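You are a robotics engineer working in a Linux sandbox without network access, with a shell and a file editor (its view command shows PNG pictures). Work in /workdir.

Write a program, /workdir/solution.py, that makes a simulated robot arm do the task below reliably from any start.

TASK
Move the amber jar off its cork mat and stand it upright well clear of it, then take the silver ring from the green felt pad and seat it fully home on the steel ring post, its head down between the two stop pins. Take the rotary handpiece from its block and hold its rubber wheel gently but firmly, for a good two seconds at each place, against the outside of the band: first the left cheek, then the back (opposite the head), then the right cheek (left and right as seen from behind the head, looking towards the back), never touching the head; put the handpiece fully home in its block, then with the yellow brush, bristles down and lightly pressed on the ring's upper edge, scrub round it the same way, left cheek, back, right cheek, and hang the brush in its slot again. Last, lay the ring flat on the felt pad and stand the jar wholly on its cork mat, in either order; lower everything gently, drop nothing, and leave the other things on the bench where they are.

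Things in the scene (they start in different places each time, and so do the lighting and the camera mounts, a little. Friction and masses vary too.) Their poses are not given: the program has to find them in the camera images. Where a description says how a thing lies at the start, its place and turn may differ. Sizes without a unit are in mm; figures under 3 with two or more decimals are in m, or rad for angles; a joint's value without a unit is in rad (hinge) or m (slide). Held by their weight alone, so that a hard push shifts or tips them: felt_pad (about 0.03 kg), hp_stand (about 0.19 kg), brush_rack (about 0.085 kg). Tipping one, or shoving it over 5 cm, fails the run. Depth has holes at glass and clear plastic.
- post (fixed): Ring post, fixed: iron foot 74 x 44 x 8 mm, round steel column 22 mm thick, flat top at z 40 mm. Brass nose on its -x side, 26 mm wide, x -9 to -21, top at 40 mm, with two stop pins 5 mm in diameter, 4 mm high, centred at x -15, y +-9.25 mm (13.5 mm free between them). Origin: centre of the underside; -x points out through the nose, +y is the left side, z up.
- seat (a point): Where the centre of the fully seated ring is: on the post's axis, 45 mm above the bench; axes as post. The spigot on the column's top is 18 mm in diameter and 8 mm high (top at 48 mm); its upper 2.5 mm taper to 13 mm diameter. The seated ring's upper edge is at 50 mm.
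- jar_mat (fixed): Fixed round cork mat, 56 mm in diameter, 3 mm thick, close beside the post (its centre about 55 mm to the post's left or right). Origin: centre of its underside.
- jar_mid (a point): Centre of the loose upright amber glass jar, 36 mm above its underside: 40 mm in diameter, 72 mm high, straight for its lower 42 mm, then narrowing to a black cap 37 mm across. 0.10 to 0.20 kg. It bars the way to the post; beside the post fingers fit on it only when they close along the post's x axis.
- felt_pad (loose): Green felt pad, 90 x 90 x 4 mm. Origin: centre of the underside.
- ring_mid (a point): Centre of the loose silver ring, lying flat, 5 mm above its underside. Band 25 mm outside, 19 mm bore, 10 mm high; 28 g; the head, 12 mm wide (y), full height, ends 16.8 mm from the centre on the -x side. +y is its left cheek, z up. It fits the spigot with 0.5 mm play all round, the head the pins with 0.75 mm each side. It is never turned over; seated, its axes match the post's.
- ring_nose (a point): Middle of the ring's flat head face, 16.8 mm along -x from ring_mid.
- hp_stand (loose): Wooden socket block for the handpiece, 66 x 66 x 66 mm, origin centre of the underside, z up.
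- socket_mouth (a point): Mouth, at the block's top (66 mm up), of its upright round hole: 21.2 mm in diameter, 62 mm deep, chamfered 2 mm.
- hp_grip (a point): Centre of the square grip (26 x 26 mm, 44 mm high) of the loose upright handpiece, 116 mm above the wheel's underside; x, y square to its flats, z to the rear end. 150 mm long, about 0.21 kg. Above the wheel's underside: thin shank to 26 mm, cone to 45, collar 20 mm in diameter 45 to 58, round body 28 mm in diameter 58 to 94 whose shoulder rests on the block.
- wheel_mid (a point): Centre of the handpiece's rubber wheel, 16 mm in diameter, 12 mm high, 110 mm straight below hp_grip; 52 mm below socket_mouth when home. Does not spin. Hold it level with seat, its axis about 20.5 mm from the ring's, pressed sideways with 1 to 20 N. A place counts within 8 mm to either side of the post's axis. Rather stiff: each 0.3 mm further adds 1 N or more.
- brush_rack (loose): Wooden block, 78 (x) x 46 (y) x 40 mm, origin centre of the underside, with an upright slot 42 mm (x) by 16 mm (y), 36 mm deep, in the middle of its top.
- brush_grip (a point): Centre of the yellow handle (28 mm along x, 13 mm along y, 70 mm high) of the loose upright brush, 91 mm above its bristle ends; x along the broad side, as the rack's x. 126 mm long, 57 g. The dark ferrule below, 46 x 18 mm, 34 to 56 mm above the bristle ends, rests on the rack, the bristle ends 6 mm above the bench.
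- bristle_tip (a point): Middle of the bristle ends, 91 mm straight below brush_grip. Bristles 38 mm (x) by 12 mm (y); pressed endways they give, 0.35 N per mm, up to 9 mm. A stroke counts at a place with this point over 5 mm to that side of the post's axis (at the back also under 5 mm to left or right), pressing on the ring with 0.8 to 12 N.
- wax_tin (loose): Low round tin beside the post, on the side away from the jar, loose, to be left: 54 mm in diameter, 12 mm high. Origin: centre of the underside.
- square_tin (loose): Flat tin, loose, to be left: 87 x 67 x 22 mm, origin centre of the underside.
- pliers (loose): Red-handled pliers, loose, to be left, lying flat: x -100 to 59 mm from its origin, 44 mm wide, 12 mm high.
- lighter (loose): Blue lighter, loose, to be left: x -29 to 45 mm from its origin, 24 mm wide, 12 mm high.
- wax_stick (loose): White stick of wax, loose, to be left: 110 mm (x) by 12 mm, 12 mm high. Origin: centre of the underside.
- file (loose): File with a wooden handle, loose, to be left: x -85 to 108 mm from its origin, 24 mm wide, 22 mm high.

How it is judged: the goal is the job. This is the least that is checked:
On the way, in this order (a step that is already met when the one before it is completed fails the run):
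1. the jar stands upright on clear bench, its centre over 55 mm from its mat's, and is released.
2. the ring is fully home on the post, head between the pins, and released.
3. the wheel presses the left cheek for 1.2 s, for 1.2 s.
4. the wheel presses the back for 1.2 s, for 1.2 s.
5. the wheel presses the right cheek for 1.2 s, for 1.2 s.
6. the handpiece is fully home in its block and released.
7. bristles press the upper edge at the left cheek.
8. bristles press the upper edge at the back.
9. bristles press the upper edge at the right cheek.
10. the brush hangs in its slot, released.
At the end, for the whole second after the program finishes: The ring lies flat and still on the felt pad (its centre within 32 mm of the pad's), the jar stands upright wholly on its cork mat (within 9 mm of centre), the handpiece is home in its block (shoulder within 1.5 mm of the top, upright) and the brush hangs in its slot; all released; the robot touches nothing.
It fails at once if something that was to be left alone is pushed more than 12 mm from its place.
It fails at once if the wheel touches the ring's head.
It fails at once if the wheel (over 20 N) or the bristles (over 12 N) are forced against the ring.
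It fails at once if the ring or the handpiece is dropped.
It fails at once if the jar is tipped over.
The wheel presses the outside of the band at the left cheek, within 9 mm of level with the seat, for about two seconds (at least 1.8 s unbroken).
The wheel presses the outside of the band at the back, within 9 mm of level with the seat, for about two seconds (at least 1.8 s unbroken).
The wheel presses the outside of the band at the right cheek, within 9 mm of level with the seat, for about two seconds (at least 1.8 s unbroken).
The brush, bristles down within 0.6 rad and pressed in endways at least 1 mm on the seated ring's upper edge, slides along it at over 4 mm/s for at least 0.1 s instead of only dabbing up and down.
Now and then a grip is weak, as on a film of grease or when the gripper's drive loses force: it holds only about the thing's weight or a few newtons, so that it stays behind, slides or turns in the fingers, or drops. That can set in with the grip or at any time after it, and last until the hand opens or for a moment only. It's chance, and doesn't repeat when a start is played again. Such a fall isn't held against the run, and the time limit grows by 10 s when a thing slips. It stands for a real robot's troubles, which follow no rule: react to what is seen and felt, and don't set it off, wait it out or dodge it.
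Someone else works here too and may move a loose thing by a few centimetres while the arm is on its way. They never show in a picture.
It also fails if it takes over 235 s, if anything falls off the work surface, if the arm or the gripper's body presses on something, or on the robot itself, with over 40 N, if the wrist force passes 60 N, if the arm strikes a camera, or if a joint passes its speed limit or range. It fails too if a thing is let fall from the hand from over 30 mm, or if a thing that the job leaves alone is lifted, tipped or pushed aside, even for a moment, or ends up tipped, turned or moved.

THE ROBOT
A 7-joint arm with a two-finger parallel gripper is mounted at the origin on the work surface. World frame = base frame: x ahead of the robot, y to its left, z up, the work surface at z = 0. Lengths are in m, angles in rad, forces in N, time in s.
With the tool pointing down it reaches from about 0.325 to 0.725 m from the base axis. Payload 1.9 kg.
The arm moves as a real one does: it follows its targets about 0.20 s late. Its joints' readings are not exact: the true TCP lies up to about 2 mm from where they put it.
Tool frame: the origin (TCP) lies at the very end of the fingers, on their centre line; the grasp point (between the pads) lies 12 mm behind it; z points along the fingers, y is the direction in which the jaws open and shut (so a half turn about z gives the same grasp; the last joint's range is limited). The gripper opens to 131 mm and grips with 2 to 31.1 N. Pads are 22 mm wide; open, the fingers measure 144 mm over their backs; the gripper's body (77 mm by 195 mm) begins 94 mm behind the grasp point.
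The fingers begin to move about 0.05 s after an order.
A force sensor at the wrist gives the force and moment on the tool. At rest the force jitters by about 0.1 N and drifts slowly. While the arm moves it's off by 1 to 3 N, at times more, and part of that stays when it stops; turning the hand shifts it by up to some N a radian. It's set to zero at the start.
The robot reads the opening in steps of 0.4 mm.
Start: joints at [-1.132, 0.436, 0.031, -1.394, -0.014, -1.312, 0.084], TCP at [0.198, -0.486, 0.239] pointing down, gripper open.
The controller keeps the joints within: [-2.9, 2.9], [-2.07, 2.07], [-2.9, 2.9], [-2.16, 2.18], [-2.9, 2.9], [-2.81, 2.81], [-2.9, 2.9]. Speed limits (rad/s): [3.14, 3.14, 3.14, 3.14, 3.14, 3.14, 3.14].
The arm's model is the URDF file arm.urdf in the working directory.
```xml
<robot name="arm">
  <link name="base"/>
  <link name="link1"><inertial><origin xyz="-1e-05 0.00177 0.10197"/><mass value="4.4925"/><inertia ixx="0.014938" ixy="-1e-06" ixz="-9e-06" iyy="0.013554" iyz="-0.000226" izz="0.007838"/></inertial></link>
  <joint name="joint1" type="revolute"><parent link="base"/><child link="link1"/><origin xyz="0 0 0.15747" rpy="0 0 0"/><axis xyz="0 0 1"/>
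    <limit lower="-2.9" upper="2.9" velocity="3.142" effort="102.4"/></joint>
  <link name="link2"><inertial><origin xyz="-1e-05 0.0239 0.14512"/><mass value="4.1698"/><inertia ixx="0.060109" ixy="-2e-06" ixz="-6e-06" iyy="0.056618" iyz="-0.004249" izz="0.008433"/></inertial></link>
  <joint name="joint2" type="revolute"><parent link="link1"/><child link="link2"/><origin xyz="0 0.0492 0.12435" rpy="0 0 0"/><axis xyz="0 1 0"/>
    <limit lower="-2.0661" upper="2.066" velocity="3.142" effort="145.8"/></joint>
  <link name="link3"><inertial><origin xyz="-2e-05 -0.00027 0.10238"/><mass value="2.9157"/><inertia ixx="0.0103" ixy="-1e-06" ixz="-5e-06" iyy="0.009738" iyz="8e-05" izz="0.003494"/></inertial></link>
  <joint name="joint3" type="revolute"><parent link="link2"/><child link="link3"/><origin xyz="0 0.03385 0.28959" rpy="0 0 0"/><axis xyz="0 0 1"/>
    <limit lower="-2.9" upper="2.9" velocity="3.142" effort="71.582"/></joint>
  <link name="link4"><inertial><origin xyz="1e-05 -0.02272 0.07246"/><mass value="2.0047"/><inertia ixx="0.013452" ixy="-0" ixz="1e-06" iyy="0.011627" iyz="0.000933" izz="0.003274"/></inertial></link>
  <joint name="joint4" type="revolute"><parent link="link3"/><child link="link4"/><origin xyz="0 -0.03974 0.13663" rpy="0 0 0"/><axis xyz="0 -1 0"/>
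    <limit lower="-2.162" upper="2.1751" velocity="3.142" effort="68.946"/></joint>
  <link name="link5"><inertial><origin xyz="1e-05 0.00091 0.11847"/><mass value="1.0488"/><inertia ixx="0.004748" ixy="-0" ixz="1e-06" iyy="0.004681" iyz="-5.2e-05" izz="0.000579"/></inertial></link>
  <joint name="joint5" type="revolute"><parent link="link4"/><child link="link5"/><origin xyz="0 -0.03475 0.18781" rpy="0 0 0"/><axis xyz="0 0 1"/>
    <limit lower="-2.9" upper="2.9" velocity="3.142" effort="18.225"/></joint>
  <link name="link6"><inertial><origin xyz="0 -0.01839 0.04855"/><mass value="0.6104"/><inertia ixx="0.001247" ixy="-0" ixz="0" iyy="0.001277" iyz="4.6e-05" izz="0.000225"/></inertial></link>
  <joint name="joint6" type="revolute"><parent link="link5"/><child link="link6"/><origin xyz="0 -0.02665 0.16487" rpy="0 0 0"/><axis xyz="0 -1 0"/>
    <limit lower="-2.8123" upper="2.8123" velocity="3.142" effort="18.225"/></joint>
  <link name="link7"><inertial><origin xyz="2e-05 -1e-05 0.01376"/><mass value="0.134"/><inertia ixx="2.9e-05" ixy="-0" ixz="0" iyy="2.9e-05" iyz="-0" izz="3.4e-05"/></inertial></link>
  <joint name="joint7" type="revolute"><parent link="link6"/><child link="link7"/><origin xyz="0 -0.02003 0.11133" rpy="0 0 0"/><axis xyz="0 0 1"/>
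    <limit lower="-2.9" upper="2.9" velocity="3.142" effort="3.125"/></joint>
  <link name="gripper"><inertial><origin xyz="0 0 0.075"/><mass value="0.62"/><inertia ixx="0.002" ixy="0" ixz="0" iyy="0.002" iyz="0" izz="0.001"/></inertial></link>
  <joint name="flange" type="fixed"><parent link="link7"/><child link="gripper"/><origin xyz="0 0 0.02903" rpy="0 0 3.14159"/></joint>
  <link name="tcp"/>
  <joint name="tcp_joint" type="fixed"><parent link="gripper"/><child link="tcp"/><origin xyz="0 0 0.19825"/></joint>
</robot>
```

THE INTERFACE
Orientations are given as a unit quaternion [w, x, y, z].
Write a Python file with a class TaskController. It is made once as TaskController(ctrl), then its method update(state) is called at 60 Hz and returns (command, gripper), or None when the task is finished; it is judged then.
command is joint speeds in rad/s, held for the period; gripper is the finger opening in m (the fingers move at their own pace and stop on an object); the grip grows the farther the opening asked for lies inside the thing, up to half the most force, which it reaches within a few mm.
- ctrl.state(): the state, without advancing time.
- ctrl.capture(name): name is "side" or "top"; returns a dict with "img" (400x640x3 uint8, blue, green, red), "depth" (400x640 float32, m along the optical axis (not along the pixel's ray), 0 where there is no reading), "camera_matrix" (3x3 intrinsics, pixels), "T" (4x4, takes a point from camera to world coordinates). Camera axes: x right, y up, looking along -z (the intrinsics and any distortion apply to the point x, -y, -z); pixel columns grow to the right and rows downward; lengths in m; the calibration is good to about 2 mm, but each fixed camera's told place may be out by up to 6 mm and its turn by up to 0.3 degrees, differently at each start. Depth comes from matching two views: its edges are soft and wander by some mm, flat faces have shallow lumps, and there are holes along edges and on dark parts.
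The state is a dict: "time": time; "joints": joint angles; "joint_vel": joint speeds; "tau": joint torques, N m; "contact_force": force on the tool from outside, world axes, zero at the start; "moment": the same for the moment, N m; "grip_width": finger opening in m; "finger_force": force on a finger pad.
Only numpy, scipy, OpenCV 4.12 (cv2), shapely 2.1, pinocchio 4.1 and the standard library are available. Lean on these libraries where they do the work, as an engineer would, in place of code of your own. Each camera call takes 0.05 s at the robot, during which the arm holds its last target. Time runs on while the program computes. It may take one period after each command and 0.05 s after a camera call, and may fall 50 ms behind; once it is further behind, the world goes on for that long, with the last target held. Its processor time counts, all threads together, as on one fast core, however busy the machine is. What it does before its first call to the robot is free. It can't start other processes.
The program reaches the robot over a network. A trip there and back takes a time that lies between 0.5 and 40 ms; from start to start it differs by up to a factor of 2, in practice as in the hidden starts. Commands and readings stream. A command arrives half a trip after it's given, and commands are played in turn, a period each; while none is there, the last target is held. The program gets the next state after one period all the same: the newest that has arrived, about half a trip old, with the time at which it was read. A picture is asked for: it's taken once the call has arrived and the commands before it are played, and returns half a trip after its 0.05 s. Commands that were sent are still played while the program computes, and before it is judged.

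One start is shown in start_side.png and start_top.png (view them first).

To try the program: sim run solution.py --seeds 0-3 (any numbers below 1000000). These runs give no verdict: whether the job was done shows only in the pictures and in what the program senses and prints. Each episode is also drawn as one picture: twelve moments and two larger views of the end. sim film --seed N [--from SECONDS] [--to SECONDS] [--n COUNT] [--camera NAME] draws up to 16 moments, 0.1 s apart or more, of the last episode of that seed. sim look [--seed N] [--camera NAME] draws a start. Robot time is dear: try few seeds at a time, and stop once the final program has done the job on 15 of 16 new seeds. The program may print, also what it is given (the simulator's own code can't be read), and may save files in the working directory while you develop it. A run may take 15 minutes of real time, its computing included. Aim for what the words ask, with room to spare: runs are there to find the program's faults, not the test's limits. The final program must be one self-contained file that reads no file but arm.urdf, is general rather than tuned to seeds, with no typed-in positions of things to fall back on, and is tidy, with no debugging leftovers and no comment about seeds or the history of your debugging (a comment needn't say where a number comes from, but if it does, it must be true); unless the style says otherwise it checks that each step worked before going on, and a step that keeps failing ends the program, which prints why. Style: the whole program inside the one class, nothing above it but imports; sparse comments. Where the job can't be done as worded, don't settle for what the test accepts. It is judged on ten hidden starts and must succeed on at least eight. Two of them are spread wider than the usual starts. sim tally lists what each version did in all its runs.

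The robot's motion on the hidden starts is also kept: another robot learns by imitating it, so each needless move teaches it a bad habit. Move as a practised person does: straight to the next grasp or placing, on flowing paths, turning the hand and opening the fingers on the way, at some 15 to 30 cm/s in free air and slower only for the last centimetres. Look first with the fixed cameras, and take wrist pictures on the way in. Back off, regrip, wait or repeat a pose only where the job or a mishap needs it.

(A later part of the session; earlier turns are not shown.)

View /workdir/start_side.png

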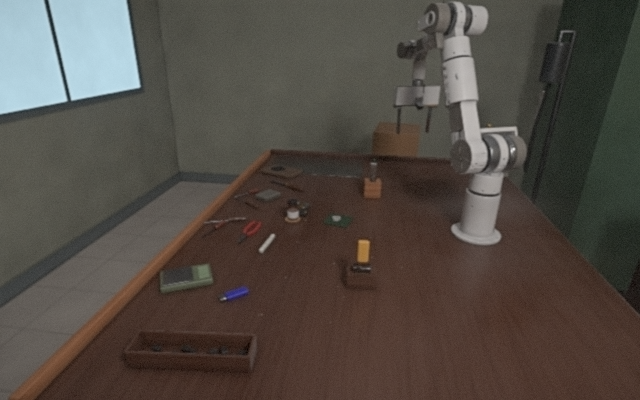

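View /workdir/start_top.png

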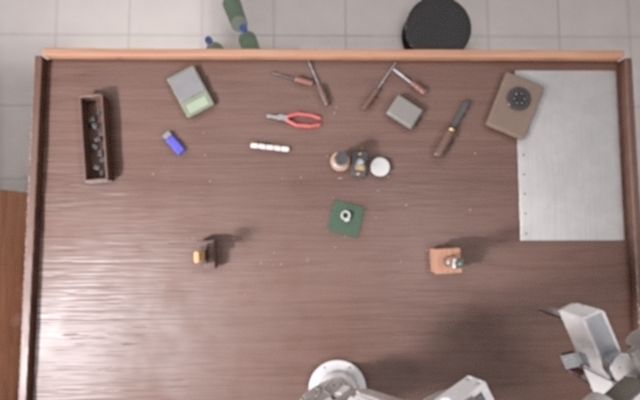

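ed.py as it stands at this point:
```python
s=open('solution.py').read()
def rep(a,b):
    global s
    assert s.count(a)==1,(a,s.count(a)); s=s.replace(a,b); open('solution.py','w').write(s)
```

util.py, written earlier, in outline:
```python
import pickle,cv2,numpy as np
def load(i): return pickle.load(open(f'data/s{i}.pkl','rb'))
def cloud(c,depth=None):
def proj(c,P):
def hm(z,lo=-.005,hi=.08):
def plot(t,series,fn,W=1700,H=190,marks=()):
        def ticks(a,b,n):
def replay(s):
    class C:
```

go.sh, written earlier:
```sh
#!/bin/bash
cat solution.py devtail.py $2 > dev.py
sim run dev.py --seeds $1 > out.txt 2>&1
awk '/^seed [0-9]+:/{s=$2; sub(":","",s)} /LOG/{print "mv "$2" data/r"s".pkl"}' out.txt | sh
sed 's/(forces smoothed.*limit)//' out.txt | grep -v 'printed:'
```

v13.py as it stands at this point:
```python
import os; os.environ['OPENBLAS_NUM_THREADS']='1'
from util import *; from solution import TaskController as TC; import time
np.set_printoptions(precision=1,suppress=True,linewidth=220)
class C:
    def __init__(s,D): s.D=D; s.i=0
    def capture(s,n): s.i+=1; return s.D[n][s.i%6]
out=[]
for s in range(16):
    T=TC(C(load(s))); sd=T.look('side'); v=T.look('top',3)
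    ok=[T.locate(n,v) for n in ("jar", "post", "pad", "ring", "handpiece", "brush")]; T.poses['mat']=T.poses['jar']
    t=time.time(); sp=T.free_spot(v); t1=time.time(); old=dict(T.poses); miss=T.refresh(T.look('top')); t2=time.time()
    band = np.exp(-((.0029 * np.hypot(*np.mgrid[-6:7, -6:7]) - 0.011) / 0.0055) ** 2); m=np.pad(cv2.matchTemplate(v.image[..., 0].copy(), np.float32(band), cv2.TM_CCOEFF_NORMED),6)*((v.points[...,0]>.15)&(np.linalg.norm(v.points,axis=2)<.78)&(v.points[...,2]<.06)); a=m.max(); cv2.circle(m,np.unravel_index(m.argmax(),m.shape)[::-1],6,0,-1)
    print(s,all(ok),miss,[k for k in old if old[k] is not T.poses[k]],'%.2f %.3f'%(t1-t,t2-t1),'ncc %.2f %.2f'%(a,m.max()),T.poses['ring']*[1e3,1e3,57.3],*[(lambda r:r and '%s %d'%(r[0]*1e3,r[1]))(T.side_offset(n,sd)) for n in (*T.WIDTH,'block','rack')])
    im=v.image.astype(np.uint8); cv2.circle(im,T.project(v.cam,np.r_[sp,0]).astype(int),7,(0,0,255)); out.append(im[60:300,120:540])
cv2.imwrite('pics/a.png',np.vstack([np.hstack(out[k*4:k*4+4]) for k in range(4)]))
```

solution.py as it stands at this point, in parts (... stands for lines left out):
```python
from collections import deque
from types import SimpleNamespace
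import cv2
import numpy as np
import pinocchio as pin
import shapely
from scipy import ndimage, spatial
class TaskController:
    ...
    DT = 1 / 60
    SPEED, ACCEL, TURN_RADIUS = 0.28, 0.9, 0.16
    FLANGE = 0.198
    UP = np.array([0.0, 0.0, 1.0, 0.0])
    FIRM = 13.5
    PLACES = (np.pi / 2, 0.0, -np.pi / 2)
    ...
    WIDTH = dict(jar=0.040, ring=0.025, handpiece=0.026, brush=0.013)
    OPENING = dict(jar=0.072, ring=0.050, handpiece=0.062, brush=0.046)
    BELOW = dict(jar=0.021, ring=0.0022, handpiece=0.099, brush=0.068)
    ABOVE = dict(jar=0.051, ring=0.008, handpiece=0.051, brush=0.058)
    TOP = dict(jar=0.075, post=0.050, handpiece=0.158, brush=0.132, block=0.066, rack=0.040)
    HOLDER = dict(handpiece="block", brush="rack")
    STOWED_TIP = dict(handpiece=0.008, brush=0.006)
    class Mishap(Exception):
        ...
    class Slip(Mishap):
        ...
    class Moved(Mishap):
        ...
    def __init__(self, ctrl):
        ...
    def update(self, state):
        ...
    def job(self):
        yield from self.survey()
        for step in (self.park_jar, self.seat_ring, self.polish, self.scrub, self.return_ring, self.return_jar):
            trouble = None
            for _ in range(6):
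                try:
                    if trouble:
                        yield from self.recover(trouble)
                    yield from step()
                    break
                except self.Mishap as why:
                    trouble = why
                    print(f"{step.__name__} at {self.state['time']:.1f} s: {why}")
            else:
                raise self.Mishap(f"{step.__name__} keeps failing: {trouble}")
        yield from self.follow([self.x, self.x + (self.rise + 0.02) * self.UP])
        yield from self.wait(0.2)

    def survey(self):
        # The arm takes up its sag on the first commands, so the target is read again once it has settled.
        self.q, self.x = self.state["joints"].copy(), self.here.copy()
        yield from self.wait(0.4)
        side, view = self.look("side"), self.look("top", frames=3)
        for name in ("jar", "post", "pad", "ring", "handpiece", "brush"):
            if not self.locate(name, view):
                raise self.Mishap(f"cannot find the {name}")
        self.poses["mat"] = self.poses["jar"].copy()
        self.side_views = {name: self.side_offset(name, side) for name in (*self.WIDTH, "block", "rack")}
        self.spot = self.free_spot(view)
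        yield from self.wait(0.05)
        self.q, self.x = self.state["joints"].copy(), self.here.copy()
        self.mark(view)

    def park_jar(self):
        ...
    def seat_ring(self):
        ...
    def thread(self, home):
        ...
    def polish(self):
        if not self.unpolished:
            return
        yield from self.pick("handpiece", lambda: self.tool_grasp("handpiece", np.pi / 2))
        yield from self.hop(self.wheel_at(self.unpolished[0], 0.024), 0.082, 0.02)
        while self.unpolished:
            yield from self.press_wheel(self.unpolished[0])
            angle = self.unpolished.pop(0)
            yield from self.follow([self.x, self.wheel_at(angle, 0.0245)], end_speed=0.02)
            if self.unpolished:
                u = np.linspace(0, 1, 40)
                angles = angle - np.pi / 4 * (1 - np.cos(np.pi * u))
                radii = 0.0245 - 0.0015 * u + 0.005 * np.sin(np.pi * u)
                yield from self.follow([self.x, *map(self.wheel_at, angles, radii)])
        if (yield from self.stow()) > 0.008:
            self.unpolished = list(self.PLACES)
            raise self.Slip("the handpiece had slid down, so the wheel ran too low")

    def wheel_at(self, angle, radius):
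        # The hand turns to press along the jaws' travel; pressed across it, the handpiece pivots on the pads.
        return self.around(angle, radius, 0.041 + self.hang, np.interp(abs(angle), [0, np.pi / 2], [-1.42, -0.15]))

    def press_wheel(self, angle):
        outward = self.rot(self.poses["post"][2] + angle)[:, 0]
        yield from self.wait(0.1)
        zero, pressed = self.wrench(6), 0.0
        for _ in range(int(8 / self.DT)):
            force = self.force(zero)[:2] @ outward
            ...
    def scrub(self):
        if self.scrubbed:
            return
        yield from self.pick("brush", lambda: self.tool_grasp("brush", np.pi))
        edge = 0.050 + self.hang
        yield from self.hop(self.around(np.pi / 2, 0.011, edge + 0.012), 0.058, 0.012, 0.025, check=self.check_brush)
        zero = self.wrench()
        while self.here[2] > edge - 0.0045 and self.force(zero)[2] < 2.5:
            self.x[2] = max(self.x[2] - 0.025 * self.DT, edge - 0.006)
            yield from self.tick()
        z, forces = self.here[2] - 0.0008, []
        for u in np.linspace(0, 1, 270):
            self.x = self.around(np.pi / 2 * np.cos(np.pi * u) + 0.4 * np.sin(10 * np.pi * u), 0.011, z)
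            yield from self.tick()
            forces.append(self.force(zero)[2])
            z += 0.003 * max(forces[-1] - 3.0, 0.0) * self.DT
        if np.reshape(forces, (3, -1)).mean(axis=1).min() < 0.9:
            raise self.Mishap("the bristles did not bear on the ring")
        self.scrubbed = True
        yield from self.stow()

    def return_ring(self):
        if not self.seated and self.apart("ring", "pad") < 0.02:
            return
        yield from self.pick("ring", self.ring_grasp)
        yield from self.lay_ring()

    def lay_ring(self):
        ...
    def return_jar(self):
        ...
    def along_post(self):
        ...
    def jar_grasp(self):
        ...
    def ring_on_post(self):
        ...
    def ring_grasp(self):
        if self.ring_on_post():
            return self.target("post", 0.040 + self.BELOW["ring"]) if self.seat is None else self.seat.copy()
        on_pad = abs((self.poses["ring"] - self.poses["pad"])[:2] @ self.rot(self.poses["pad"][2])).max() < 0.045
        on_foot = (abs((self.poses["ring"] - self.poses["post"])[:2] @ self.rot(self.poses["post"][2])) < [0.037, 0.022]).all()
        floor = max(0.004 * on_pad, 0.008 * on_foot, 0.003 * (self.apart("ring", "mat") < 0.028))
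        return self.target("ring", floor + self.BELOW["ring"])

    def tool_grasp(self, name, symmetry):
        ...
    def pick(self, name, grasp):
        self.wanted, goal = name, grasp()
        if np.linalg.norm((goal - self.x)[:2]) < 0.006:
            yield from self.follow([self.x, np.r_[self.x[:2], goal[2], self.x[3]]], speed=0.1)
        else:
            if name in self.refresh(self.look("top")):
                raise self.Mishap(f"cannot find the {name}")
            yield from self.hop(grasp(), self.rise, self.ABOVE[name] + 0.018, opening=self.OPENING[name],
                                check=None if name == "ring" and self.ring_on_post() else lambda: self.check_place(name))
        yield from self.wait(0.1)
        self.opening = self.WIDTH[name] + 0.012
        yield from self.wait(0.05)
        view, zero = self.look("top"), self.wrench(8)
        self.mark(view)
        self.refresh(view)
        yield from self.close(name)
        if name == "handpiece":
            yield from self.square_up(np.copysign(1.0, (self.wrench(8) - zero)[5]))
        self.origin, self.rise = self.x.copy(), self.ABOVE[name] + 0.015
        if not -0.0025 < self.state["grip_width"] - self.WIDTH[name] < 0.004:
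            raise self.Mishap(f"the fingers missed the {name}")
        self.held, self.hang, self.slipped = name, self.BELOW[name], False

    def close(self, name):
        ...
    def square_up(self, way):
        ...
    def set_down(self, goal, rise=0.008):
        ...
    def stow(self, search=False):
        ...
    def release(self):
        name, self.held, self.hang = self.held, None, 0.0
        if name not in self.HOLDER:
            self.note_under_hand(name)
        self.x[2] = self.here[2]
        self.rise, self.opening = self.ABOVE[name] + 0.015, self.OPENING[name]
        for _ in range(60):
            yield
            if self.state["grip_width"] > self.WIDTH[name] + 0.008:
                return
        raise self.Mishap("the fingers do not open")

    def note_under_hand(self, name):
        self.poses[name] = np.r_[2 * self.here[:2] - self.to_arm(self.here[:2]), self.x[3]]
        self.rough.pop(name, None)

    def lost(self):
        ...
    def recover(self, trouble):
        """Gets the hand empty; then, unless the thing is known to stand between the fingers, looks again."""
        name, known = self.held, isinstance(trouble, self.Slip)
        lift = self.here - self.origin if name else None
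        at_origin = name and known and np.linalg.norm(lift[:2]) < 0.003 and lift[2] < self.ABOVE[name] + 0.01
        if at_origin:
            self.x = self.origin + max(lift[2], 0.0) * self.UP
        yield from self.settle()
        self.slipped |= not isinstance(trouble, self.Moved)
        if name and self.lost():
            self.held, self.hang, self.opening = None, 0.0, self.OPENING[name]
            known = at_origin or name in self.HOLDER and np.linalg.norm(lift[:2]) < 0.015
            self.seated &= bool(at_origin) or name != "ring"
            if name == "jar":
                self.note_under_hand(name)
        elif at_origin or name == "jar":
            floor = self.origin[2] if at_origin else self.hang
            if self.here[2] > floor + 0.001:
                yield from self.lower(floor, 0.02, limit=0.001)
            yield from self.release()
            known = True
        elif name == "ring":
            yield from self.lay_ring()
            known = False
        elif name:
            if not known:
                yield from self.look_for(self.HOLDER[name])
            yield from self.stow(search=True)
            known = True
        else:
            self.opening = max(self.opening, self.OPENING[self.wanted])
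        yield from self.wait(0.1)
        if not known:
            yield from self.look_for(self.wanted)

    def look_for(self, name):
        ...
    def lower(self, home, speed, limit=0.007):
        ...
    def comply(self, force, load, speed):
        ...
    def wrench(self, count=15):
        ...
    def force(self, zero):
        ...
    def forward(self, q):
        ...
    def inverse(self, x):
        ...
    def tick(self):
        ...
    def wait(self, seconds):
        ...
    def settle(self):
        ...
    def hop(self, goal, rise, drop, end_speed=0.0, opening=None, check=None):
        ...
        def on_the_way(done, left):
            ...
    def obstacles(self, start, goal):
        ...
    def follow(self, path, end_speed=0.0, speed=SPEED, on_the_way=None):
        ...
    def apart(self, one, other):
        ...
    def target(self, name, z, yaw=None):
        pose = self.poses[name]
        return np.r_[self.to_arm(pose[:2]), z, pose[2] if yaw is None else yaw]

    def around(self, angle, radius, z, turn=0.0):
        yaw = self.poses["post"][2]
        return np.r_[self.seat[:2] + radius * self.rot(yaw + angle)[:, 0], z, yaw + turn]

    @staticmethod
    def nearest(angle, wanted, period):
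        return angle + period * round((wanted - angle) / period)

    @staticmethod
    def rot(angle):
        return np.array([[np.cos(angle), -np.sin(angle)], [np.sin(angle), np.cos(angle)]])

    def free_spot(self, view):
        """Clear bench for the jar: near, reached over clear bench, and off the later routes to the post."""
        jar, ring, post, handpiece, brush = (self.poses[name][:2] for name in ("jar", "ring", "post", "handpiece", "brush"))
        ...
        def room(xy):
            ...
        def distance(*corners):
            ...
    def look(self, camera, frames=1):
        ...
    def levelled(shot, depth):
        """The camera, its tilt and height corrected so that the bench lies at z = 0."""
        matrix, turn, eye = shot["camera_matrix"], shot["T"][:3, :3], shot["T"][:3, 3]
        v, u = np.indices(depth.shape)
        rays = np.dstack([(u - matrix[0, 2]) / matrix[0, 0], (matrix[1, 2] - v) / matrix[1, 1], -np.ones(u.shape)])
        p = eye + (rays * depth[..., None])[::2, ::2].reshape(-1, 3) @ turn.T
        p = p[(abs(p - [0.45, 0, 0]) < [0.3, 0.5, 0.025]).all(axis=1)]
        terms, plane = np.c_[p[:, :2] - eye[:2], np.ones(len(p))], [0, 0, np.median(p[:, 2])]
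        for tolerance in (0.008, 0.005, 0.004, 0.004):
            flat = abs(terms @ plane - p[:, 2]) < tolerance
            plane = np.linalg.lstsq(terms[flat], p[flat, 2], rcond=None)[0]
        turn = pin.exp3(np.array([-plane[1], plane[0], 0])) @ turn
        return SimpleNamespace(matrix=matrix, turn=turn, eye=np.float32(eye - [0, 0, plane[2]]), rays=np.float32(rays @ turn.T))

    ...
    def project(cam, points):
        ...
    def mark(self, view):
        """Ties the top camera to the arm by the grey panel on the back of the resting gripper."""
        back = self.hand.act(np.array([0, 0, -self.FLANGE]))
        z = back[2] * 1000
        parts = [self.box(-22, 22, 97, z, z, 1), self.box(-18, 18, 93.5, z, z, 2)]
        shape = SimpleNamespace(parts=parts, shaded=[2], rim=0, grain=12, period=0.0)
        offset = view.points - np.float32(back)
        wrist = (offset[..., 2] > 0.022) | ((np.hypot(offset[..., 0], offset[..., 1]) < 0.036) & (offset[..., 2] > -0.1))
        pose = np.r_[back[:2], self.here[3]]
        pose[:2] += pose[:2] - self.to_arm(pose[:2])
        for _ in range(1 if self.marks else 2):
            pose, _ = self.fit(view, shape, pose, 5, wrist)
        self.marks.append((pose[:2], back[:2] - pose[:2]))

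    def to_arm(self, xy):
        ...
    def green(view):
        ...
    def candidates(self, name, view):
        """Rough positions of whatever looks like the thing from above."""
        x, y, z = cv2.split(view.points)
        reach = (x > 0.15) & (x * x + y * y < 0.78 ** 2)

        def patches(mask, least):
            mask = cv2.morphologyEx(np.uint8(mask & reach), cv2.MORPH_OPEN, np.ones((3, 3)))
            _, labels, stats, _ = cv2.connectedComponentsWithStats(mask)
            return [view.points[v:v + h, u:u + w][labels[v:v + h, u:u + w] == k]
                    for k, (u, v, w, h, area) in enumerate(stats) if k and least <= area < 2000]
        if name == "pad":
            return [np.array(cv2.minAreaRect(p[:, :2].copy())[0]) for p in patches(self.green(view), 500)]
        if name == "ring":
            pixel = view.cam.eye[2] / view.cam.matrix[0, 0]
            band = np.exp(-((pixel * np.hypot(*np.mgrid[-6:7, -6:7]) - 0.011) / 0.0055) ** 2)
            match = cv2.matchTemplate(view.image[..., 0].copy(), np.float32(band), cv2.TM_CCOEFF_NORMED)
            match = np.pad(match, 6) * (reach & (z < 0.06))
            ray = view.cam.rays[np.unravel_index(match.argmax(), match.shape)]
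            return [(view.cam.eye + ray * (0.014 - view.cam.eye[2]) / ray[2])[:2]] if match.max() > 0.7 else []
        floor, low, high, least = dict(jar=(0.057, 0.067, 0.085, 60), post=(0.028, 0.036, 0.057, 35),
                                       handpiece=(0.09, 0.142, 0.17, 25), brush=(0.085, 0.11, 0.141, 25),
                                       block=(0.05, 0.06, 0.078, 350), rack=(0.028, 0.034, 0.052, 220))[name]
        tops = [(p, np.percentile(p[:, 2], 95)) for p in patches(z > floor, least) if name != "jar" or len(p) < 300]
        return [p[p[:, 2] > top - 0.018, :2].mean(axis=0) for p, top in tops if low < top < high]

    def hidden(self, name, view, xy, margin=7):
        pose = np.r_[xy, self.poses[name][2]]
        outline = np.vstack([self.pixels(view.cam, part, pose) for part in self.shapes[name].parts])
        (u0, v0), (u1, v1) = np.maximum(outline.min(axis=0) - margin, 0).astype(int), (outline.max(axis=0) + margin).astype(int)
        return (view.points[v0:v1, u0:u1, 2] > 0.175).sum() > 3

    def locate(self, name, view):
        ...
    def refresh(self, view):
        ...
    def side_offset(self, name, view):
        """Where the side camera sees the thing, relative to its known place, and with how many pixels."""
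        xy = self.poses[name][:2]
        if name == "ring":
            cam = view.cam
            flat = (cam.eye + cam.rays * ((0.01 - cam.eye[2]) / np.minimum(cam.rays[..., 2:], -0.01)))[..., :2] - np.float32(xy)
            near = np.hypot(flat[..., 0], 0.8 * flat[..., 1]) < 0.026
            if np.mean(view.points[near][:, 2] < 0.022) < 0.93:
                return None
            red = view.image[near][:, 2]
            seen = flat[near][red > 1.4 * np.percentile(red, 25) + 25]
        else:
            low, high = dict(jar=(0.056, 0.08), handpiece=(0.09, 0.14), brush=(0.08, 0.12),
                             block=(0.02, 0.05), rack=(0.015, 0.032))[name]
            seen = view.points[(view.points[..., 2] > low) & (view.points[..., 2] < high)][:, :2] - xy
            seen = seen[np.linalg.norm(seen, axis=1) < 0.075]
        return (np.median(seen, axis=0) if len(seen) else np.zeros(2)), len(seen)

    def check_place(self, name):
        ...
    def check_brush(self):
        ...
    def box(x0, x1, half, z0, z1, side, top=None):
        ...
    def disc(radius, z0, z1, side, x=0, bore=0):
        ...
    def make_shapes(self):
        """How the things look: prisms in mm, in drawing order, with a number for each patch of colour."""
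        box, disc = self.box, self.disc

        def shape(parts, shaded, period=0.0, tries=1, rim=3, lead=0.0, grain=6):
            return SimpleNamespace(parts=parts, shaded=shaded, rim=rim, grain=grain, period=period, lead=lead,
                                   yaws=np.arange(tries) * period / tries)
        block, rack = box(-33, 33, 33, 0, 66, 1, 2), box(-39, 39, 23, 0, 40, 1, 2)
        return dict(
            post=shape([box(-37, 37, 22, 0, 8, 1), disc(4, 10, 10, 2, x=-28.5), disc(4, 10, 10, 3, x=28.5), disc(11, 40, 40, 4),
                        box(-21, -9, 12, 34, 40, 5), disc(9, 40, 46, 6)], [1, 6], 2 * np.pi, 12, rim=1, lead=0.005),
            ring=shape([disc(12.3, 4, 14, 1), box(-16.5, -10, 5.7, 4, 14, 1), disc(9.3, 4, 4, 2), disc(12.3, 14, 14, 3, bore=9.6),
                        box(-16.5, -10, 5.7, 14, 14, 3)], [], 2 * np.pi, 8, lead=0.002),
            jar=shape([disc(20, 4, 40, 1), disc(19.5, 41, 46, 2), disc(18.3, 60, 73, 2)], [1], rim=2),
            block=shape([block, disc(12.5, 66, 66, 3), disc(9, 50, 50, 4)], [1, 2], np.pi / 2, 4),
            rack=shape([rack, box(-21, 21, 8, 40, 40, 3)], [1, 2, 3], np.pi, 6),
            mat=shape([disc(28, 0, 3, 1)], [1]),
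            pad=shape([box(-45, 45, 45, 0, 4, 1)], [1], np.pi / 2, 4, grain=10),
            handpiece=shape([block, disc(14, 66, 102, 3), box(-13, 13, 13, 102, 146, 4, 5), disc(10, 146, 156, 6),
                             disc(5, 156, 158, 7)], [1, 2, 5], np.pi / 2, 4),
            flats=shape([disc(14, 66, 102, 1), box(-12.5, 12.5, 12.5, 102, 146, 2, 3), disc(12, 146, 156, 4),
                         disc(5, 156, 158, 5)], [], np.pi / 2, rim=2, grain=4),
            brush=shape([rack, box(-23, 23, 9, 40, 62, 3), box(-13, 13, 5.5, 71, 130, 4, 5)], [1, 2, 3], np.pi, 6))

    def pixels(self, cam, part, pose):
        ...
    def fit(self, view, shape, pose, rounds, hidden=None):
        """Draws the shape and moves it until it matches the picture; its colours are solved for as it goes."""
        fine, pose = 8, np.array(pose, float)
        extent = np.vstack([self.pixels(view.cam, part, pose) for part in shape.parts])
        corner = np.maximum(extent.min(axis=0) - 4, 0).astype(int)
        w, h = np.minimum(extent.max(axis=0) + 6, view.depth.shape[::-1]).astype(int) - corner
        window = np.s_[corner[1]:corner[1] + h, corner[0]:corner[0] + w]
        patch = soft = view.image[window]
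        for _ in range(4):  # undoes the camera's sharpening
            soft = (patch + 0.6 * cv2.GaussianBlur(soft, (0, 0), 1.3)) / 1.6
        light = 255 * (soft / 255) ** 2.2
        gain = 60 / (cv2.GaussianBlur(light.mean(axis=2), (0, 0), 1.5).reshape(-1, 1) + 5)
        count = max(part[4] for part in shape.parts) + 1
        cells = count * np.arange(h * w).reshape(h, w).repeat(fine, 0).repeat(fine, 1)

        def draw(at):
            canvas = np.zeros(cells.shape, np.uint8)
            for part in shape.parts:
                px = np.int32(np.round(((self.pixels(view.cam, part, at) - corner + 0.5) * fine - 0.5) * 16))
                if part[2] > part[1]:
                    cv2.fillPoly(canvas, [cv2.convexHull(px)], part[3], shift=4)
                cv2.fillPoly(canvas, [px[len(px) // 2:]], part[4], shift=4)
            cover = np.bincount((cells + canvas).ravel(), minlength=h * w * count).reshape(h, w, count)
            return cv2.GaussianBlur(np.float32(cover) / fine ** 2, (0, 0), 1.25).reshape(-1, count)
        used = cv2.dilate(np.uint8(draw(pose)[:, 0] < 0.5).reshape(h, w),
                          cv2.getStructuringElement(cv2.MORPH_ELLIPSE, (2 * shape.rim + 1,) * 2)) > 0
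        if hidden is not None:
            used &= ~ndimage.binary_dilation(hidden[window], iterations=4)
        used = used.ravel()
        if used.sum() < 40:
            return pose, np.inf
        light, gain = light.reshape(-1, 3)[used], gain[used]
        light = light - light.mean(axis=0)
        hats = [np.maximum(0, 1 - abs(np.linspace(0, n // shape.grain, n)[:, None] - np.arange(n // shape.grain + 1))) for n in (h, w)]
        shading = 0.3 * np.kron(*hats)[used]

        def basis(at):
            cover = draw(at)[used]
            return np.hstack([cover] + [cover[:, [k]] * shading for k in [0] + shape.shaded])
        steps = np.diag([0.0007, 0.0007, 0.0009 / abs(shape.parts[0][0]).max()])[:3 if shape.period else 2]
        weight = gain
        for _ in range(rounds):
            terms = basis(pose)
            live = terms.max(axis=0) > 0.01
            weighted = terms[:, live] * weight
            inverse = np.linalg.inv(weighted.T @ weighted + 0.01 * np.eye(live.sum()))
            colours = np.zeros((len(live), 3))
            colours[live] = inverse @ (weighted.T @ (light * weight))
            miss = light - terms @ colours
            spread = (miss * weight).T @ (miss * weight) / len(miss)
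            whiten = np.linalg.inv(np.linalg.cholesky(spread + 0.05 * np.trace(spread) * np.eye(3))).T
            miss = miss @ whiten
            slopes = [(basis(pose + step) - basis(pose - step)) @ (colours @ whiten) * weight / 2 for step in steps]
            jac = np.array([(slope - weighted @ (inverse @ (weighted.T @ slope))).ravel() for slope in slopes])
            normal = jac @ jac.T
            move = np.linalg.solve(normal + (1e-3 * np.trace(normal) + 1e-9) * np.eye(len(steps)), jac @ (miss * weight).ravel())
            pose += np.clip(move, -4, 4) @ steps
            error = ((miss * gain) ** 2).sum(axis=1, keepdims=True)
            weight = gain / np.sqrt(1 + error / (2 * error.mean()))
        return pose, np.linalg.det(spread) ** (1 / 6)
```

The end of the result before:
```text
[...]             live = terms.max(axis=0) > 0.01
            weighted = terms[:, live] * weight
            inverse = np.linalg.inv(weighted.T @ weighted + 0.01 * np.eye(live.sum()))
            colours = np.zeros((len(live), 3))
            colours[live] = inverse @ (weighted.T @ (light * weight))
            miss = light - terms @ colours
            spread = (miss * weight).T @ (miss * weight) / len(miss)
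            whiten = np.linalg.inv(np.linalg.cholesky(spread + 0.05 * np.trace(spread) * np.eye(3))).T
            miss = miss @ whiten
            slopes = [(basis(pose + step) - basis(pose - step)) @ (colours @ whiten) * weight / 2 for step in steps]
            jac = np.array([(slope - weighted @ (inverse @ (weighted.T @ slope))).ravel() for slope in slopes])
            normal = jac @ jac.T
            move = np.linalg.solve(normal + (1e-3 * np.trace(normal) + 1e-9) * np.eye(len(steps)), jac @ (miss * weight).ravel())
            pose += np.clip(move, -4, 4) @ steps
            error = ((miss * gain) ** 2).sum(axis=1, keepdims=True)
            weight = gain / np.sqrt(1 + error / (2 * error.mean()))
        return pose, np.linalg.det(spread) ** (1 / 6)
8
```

```bash
cd /workdir; python3 - <<'E'
from ed import rep
rep('''        while self.here[2] > edge - 0.0045 and self.force(zero)[2] < 2.5:
''','''        for _ in range(int(2 / self.DT)):
            if self.here[2] < edge - 0.0045 or self.force(zero)[2] > 2.5:
                break
''')
rep('("jar", "post", "pad", "ring", "handpiece", "brush"):\n            if not','("handpiece", "brush", "jar", "post", "pad", "ring"):\n            if not')
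rep("jar=(0.057, 0.067, 0.085, 60)","jar=(0.055, 0.064, 0.085, 60)")
rep('''        tops = [(p, np''','''        if name in ("jar", "post"):
            for other, radius in (("handpiece", 0.055), ("brush", 0.05), ("jar", 0.032)):
                if other != name:
                    reach &= np.hypot(x - float(self.poses[other][0]), y - float(self.poses[other][1])) > radius
        tops = [(p, np''')
rep('''            if name == "jar":
                self.note''','''            if name not in self.HOLDER:
                self.note''')
rep('''            self.seated &= bool(at_origin) or name != "ring"
''','')
rep('''            if name in self.refresh(self.look("top")):
''','''            on_post = name == "ring" and self.ring_on_post()
            if name in self.refresh(self.look("top")) and not on_post:
''')
rep('''check=None if name == "ring" and self.ring_on_post() else''','''check=None if on_post else''')
rep('''        for step in (self.park_jar, self.seat_ring, self.polish, self.scrub, self.return_ring, self.return_jar):
''','''        # A step that is already done makes no move, so the last one only acts if the ring is seen off its pad.
        for step in (self.park_jar, self.seat_ring, self.polish, self.scrub, self.return_ring, self.return_jar,
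                     self.return_ring):
''')
rep('self.apart("ring", "pad") < 0.02:','self.apart("ring", "pad") < 0.026:')
rep('''        pose[:2] += pose[:2] - self.to_arm(pose[:2])
''','''        pose[:2] = expected = self.to_camera(pose[:2])
''')
rep('''        self.marks.append((pose''','''        if len(self.marks) < 2 or np.linalg.norm(pose[:2] - expected) < 0.004:
            self.marks.append((pose''')
rep("2 * self.here[:2] - self.to_arm(self.here[:2])","self.to_camera(self.here[:2])")
rep('''    @staticmethod
    def green''','''    def to_camera(self, xy):
        return 2 * xy - self.to_arm(xy)

    @staticmethod
    def green''')
rep('''        on_pad = abs((self.poses["ring"] - self.poses["pad"])[:2] @ self.rot(self.poses["pad"][2])).max() < 0.045
        on_foot = (abs((self.poses["ring"] - self.poses["post"])[:2] @ self.rot(self.poses["post"][2])) < [0.037, 0.022]).all()
        floor = max(0.004 * on_pad, 0.008 * on_foot, 0.003 * (self.apart("ring", "mat") < 0.028))
''','''        floor = 0.003 * (self.apart("ring", "mat") < 0.028)
        for name, half, top in (("pad", 0.045, 0.004), ("post", [0.037, 0.022], 0.008)):
            if (abs((self.poses["ring"] - self.poses[name])[:2] @ self.rot(self.poses[name][2])) < half).all():
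                floor = top
''')
rep('''        (u0, v0), (u1, v1) = np.maximum(outline.min(axis=0) - margin, 0).astype(int), (outline.max(axis=0) + margin).astype(int)
''','''        u0, v0 = np.maximum(outline.min(axis=0) - margin, 0).astype(int)
        u1, v1 = (outline.max(axis=0) + margin).astype(int)
''')
rep('''            cam = view.cam
            flat = (cam.eye + cam.rays * ((0.01 - cam.eye[2]) / np.minimum(cam.rays[..., 2:], -0.01)))[..., :2] - np.float32(xy)
''','''            eye, rays = view.cam.eye, view.cam.rays
            flat = np.float32(eye[:2] - xy) + rays[..., :2] * (0.01 - eye[2]) / np.minimum(rays[..., 2:], -0.01)
''')
rep('''x=28.5), disc(11, 40, 40, 4),
                        box(-21, -9, 12, 34, 40, 5), disc(9, 40, 46, 6)], [1, 6], 2 * np.pi''','''x=28.5),
                        disc(11, 40, 40, 4), box(-21, -9, 12, 34, 40, 5), disc(9, 40, 46, 6)],
                       [1, 6], 2 * np.pi''')
rep('''disc(9.3, 4, 4, 2), disc(12.3, 14, 14, 3, bore=9.6),
                        box(''','''disc(9.3, 4, 4, 2),
                        disc(12.3, 14, 14, 3, bore=9.6), box(''')
rep("np.arange(n // shape.grain + 1))) for n in (h, w)]","np.arange(n // shape.grain + 1)))\n                for n in (h, w)]")
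rep("        return SimpleNamespace(matrix=matrix, turn=turn, eye=np.float32(eye - [0, 0, plane[2]]), rays","        eye = np.float32(eye - [0, 0, plane[2]])\n        return SimpleNamespace(matrix=matrix, turn=turn, eye=eye, rays")
rep("0.0])\n\n    FIRM","0.0])\n    FIRM")
E
cat > audit.py <<'E'

_B3=TaskController
class TaskController(_B3):
    def job(s):
        yield from super().job()
        yield from s.hop(np.r_[s.rot(1.25)[:,0]*.42,.22,s.x[3]],.05,0.); yield from s.wait(.3)
        n=len(s._pics); s.look('top',2); s._pics[4:]=s._pics[4:n][:28]+s._pics[n:]
E
cat > rep.py <<'E'
from util import *; import sys
np.set_printoptions(precision=1,suppress=True,linewidth=220); out=[]
for s in sys.argv[1:]:
    R,T,V=replay(s); L=R['log']; A={k:np.array([l[k] for l in L]) for k in L[0]}; t=A['time']; yaw=T.poses['post'][2]; rel=(A['here'][:,:2]-R['seat'][:2])@T.rot(yaw)*1e3
    o=[]; idx=np.where(np.char.endswith(A['where'],'press_wheel'))[0]
    for g in np.split(idx,np.where(np.diff(idx)>1)[0]+1):
        F=np.linalg.norm((A['moment']-A['moment'][g[0]-6:g[0]].mean(0))[:,:2],axis=1)/.291; a=g[0]+np.argmax(F[g]>1); b=a+np.argmax(F[a:]<.9)
        o.append('%.1fs %.1fN %s'%(t[b]-t[a],F[a:b].max(),rel[a]))
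    m=np.char.endswith(A['where'],'scrub'); i=np.where(m)[0]; f=A['contact_force'][i[-260:],2]-A['contact_force'][i[0]-15:i[0],2].mean()
    v=V[-1][2]; T.rough={'mat':0}; old=dict(T.poses); miss=T.refresh(v)
    print(s,*o,'brush %.1f..%.1f'%tuple(np.percentile(f,[3,97])),miss,'ring-pad %.1f jar-mat %.1f'%(T.apart('ring','pad')*1e3,T.apart('jar','mat')*1e3),*[(T.poses[k]-old[k])*[1e3,1e3,57.3] for k in('handpiece','brush')])
    col=[]
    for k,z in(('mat',.03),('pad',0),('handpiece',.08),('brush',.06)):
        u,w=T.project(v.cam,np.r_[T.poses[k][:2],z]).astype(int); col.append(cv2.resize(v.image[w-26:w+26,u-26:u+26].astype(np.uint8),(210,210),interpolation=cv2.INTER_CUBIC))
    out.append(np.vstack(col))
cv2.imwrite('pics/a.png',np.hstack(out))
E
sed -i 's/("jar", "post", "pad", "ring", "handpiece", "brush")/("handpiece", "brush","jar", "post", "pad", "ring")/' v13.py; python3 v13.py | cut -c1-60; ./go.sh 10-15 audit.py | grep -v drawn; python3 rep.py 10 11 12 13 14 15
```

View /workdir/pics/a.png

```text
0 True [] [] 0.02 0.019 ncc 0.87 0.63 [495.7 -87.5  -3.4] [-
1 True [] [] 0.02 0.019 ncc 0.82 0.61 [428.3 -98.3  48.2] [ 
2 True [] [] 0.02 0.021 ncc 0.90 0.58 [506.   -9.1 -23.5] [ 
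3 True [] [] 0.01 0.018 ncc 0.89 0.59 [429.4 104.6  22.5] [-
4 True [] [] 0.01 0.019 ncc 0.89 0.58 [ 489.7 -108.5    3.1]
5 True [] [] 0.02 0.018 ncc 0.87 0.56 [460.4  41.7  18.8] [-
6 True [] [] 0.02 0.019 ncc 0.82 0.58 [436.3  76.9  27.3] [-
7 True [] [] 0.01 0.020 ncc 0.88 0.65 [469.7 -88.2 -51.8] [ 
8 True [] [] 0.02 0.021 ncc 0.88 0.60 [441.3 -51.6 -35.6] [-
9 True [] [] 0.02 0.019 ncc 0.88 0.60 [466.2 -82.2  27.5] [-
10 True [] [] 0.02 0.021 ncc 0.85 0.62 [ 414.4 -154.5   -4.4
11 True [] [] 0.02 0.019 ncc 0.86 0.59 [429.1  97.2  -0.1] [
12 True [] [] 0.01 0.020 ncc 0.82 0.53 [449.9  72.6 -32.6] [
13 True [] [] 0.01 0.020 ncc 0.83 0.57 [538.3  93.6  14.8] [
14 True [] [] 0.02 0.021 ncc 0.89 0.59 [438.   84.8  16.2] [
15 True [] [] 0.01 0.022 ncc 0.90 0.61 [454.9  26.4  21.9] [
seed 10: ran (72.63 s, 0.91 s of it while the program computed)
  peaks : {'wrist_N': 5.62, 'joint_speed': 0.54}
    MOVED 10.1 jar [-2.5  3.7 54.4]
    LOG data/run_3796582.pkl t=71.1 j 0.5 | SEAT 0.3 1.6s [ 0.  -0.3  0. ] | SQ 28.5>26.0 way -1 turn -8 | h 0.2 | b 0.2 | r 0.2 | j 0.1
seed 11: ran (71.11 s, 1.04 s of it while the program computed)
  peaks : {'wrist_N': 5.68, 'joint_speed': 0.53}
    MOVED 11.1 jar [ 1.7 -4.7 55.2]
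    LOG data/run_3693385.pkl t=69.5 j 0.2 | SEAT 0.4 1.5s [-0.  -0.3 -0. ] | SQ 27.1>27.1 way -1 turn 0 | h 0.7 | b 0.2 | r 0.3 | j 0.3
seed 12: ran (69.57 s, 0.91 s of it while the program computed)
  peaks : {'wrist_N': 5.55, 'joint_speed': 0.53}
    MOVED 16.9 jar [-2.2  5.7 69.3]
    LOG data/run_3455922.pkl t=68.1 j 0.2 | SEAT 0.3 1.9s [-1.5 -0.   0. ] | SQ 26.8>26.8 way -1 turn 0 | h 0.5 | b 0.2 | r 0.2 | j 0.3
seed 13: ran (80.39 s, 0.85 s of it while the program computed)
  peaks : {'wrist_N': 5.72, 'joint_speed': 0.54}
    MOVED 17.3 jar [-5.5  1.3 41.9]
    scrub at 43.1 s: the grip on the brush gave way
    return_jar at 70.3 s: the grip on the jar gave way
    LOG data/run_3491197.pkl t=78.8 j 1.0 | SEAT 0.3 1.6s [ 0.4 -0.2  0. ] | h 0.7 | b 0.1 | b -0.2 | r 0.3 | j 0.3
    WEAK 70.32-70.35 jar job/return_jar/set_down/hop/follow ff 7.7
seed 14: ran (68.43 s, 0.98 s of it while the program computed)
  peaks : {'wrist_N': 5.79, 'joint_speed': 0.55}
    LOG data/run_3538248.pkl t=66.9 j 0.2 | SEAT 0.3 1.6s [ 0.1 -0.3  0. ] | h 0.4 | b 0.2 | r 0.2 | j 0.3
seed 15: ran (71.38 s, 1.02 s of it while the program computed)
  peaks : {'wrist_N': 5.72, 'joint_speed': 0.54}
    LOG data/run_3573765.pkl t=69.9 j 0.1 | SEAT 0.4 1.6s [ 0.2 -0.1  0. ] | h 0.5 | b 0.2 | r 0.3 | j 0.3
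6 run
10 2.5s 5.8N [ 0.1 17.2] 2.6s 5.9N [18.7 -0.1] 2.7s 5.6N [ -0.2 -21.3] brush 1.2..2.0 [] ring-pad 1.3 jar-mat 0.5 [-1.  -2.8 -0.4] [-0.2  0.8  1.3]
11 2.6s 5.8N [ 0.  18.2] 2.6s 6.0N [19.6 -0.3] 2.8s 5.6N [ -0.2 -21.2] brush 2.0..2.8 [] ring-pad 0.5 jar-mat 2.6 [-0.9  0.1 -0.4] [ 0.8  0.7 -0.7]
12 2.6s 5.7N [-0.3 18.3] 2.6s 5.9N [19.9 -0.1] 2.6s 5.7N [  0.3 -20.5] brush 1.6..2.5 [] ring-pad 2.3 jar-mat 2.0 [-0.4 -0.1  0. ] [-0.2  1.2  0.8]
13 2.6s 5.8N [ 0.  18.4] 2.5s 5.9N [18.5 -0.1] 2.8s 5.6N [ -0.4 -20.8] brush 1.4..2.3 [] ring-pad 2.7 jar-mat 2.8 [-0.3 -1.8 -0.3] [0.3 0.8 0.4]
14 2.5s 5.8N [ 0.2 18.9] 2.5s 5.9N [19.3 -0. ] 2.7s 5.7N [ -0.3 -20.3] brush 1.5..2.4 [] ring-pad 1.9 jar-mat 1.9 [-0.5  0.9 -0.3] [-0.   0.1 -1.7]
15 2.6s 5.8N [ 0.1 18.5] 2.5s 5.9N [19.  -0.2] 2.7s 5.6N [ -0.  -20.6] brush 1.5..2.4 [] ring-pad 0.7 jar-mat 3.1 [-1.4 -1.  -0.7] [ 0.2  0.7 -2. ]
```

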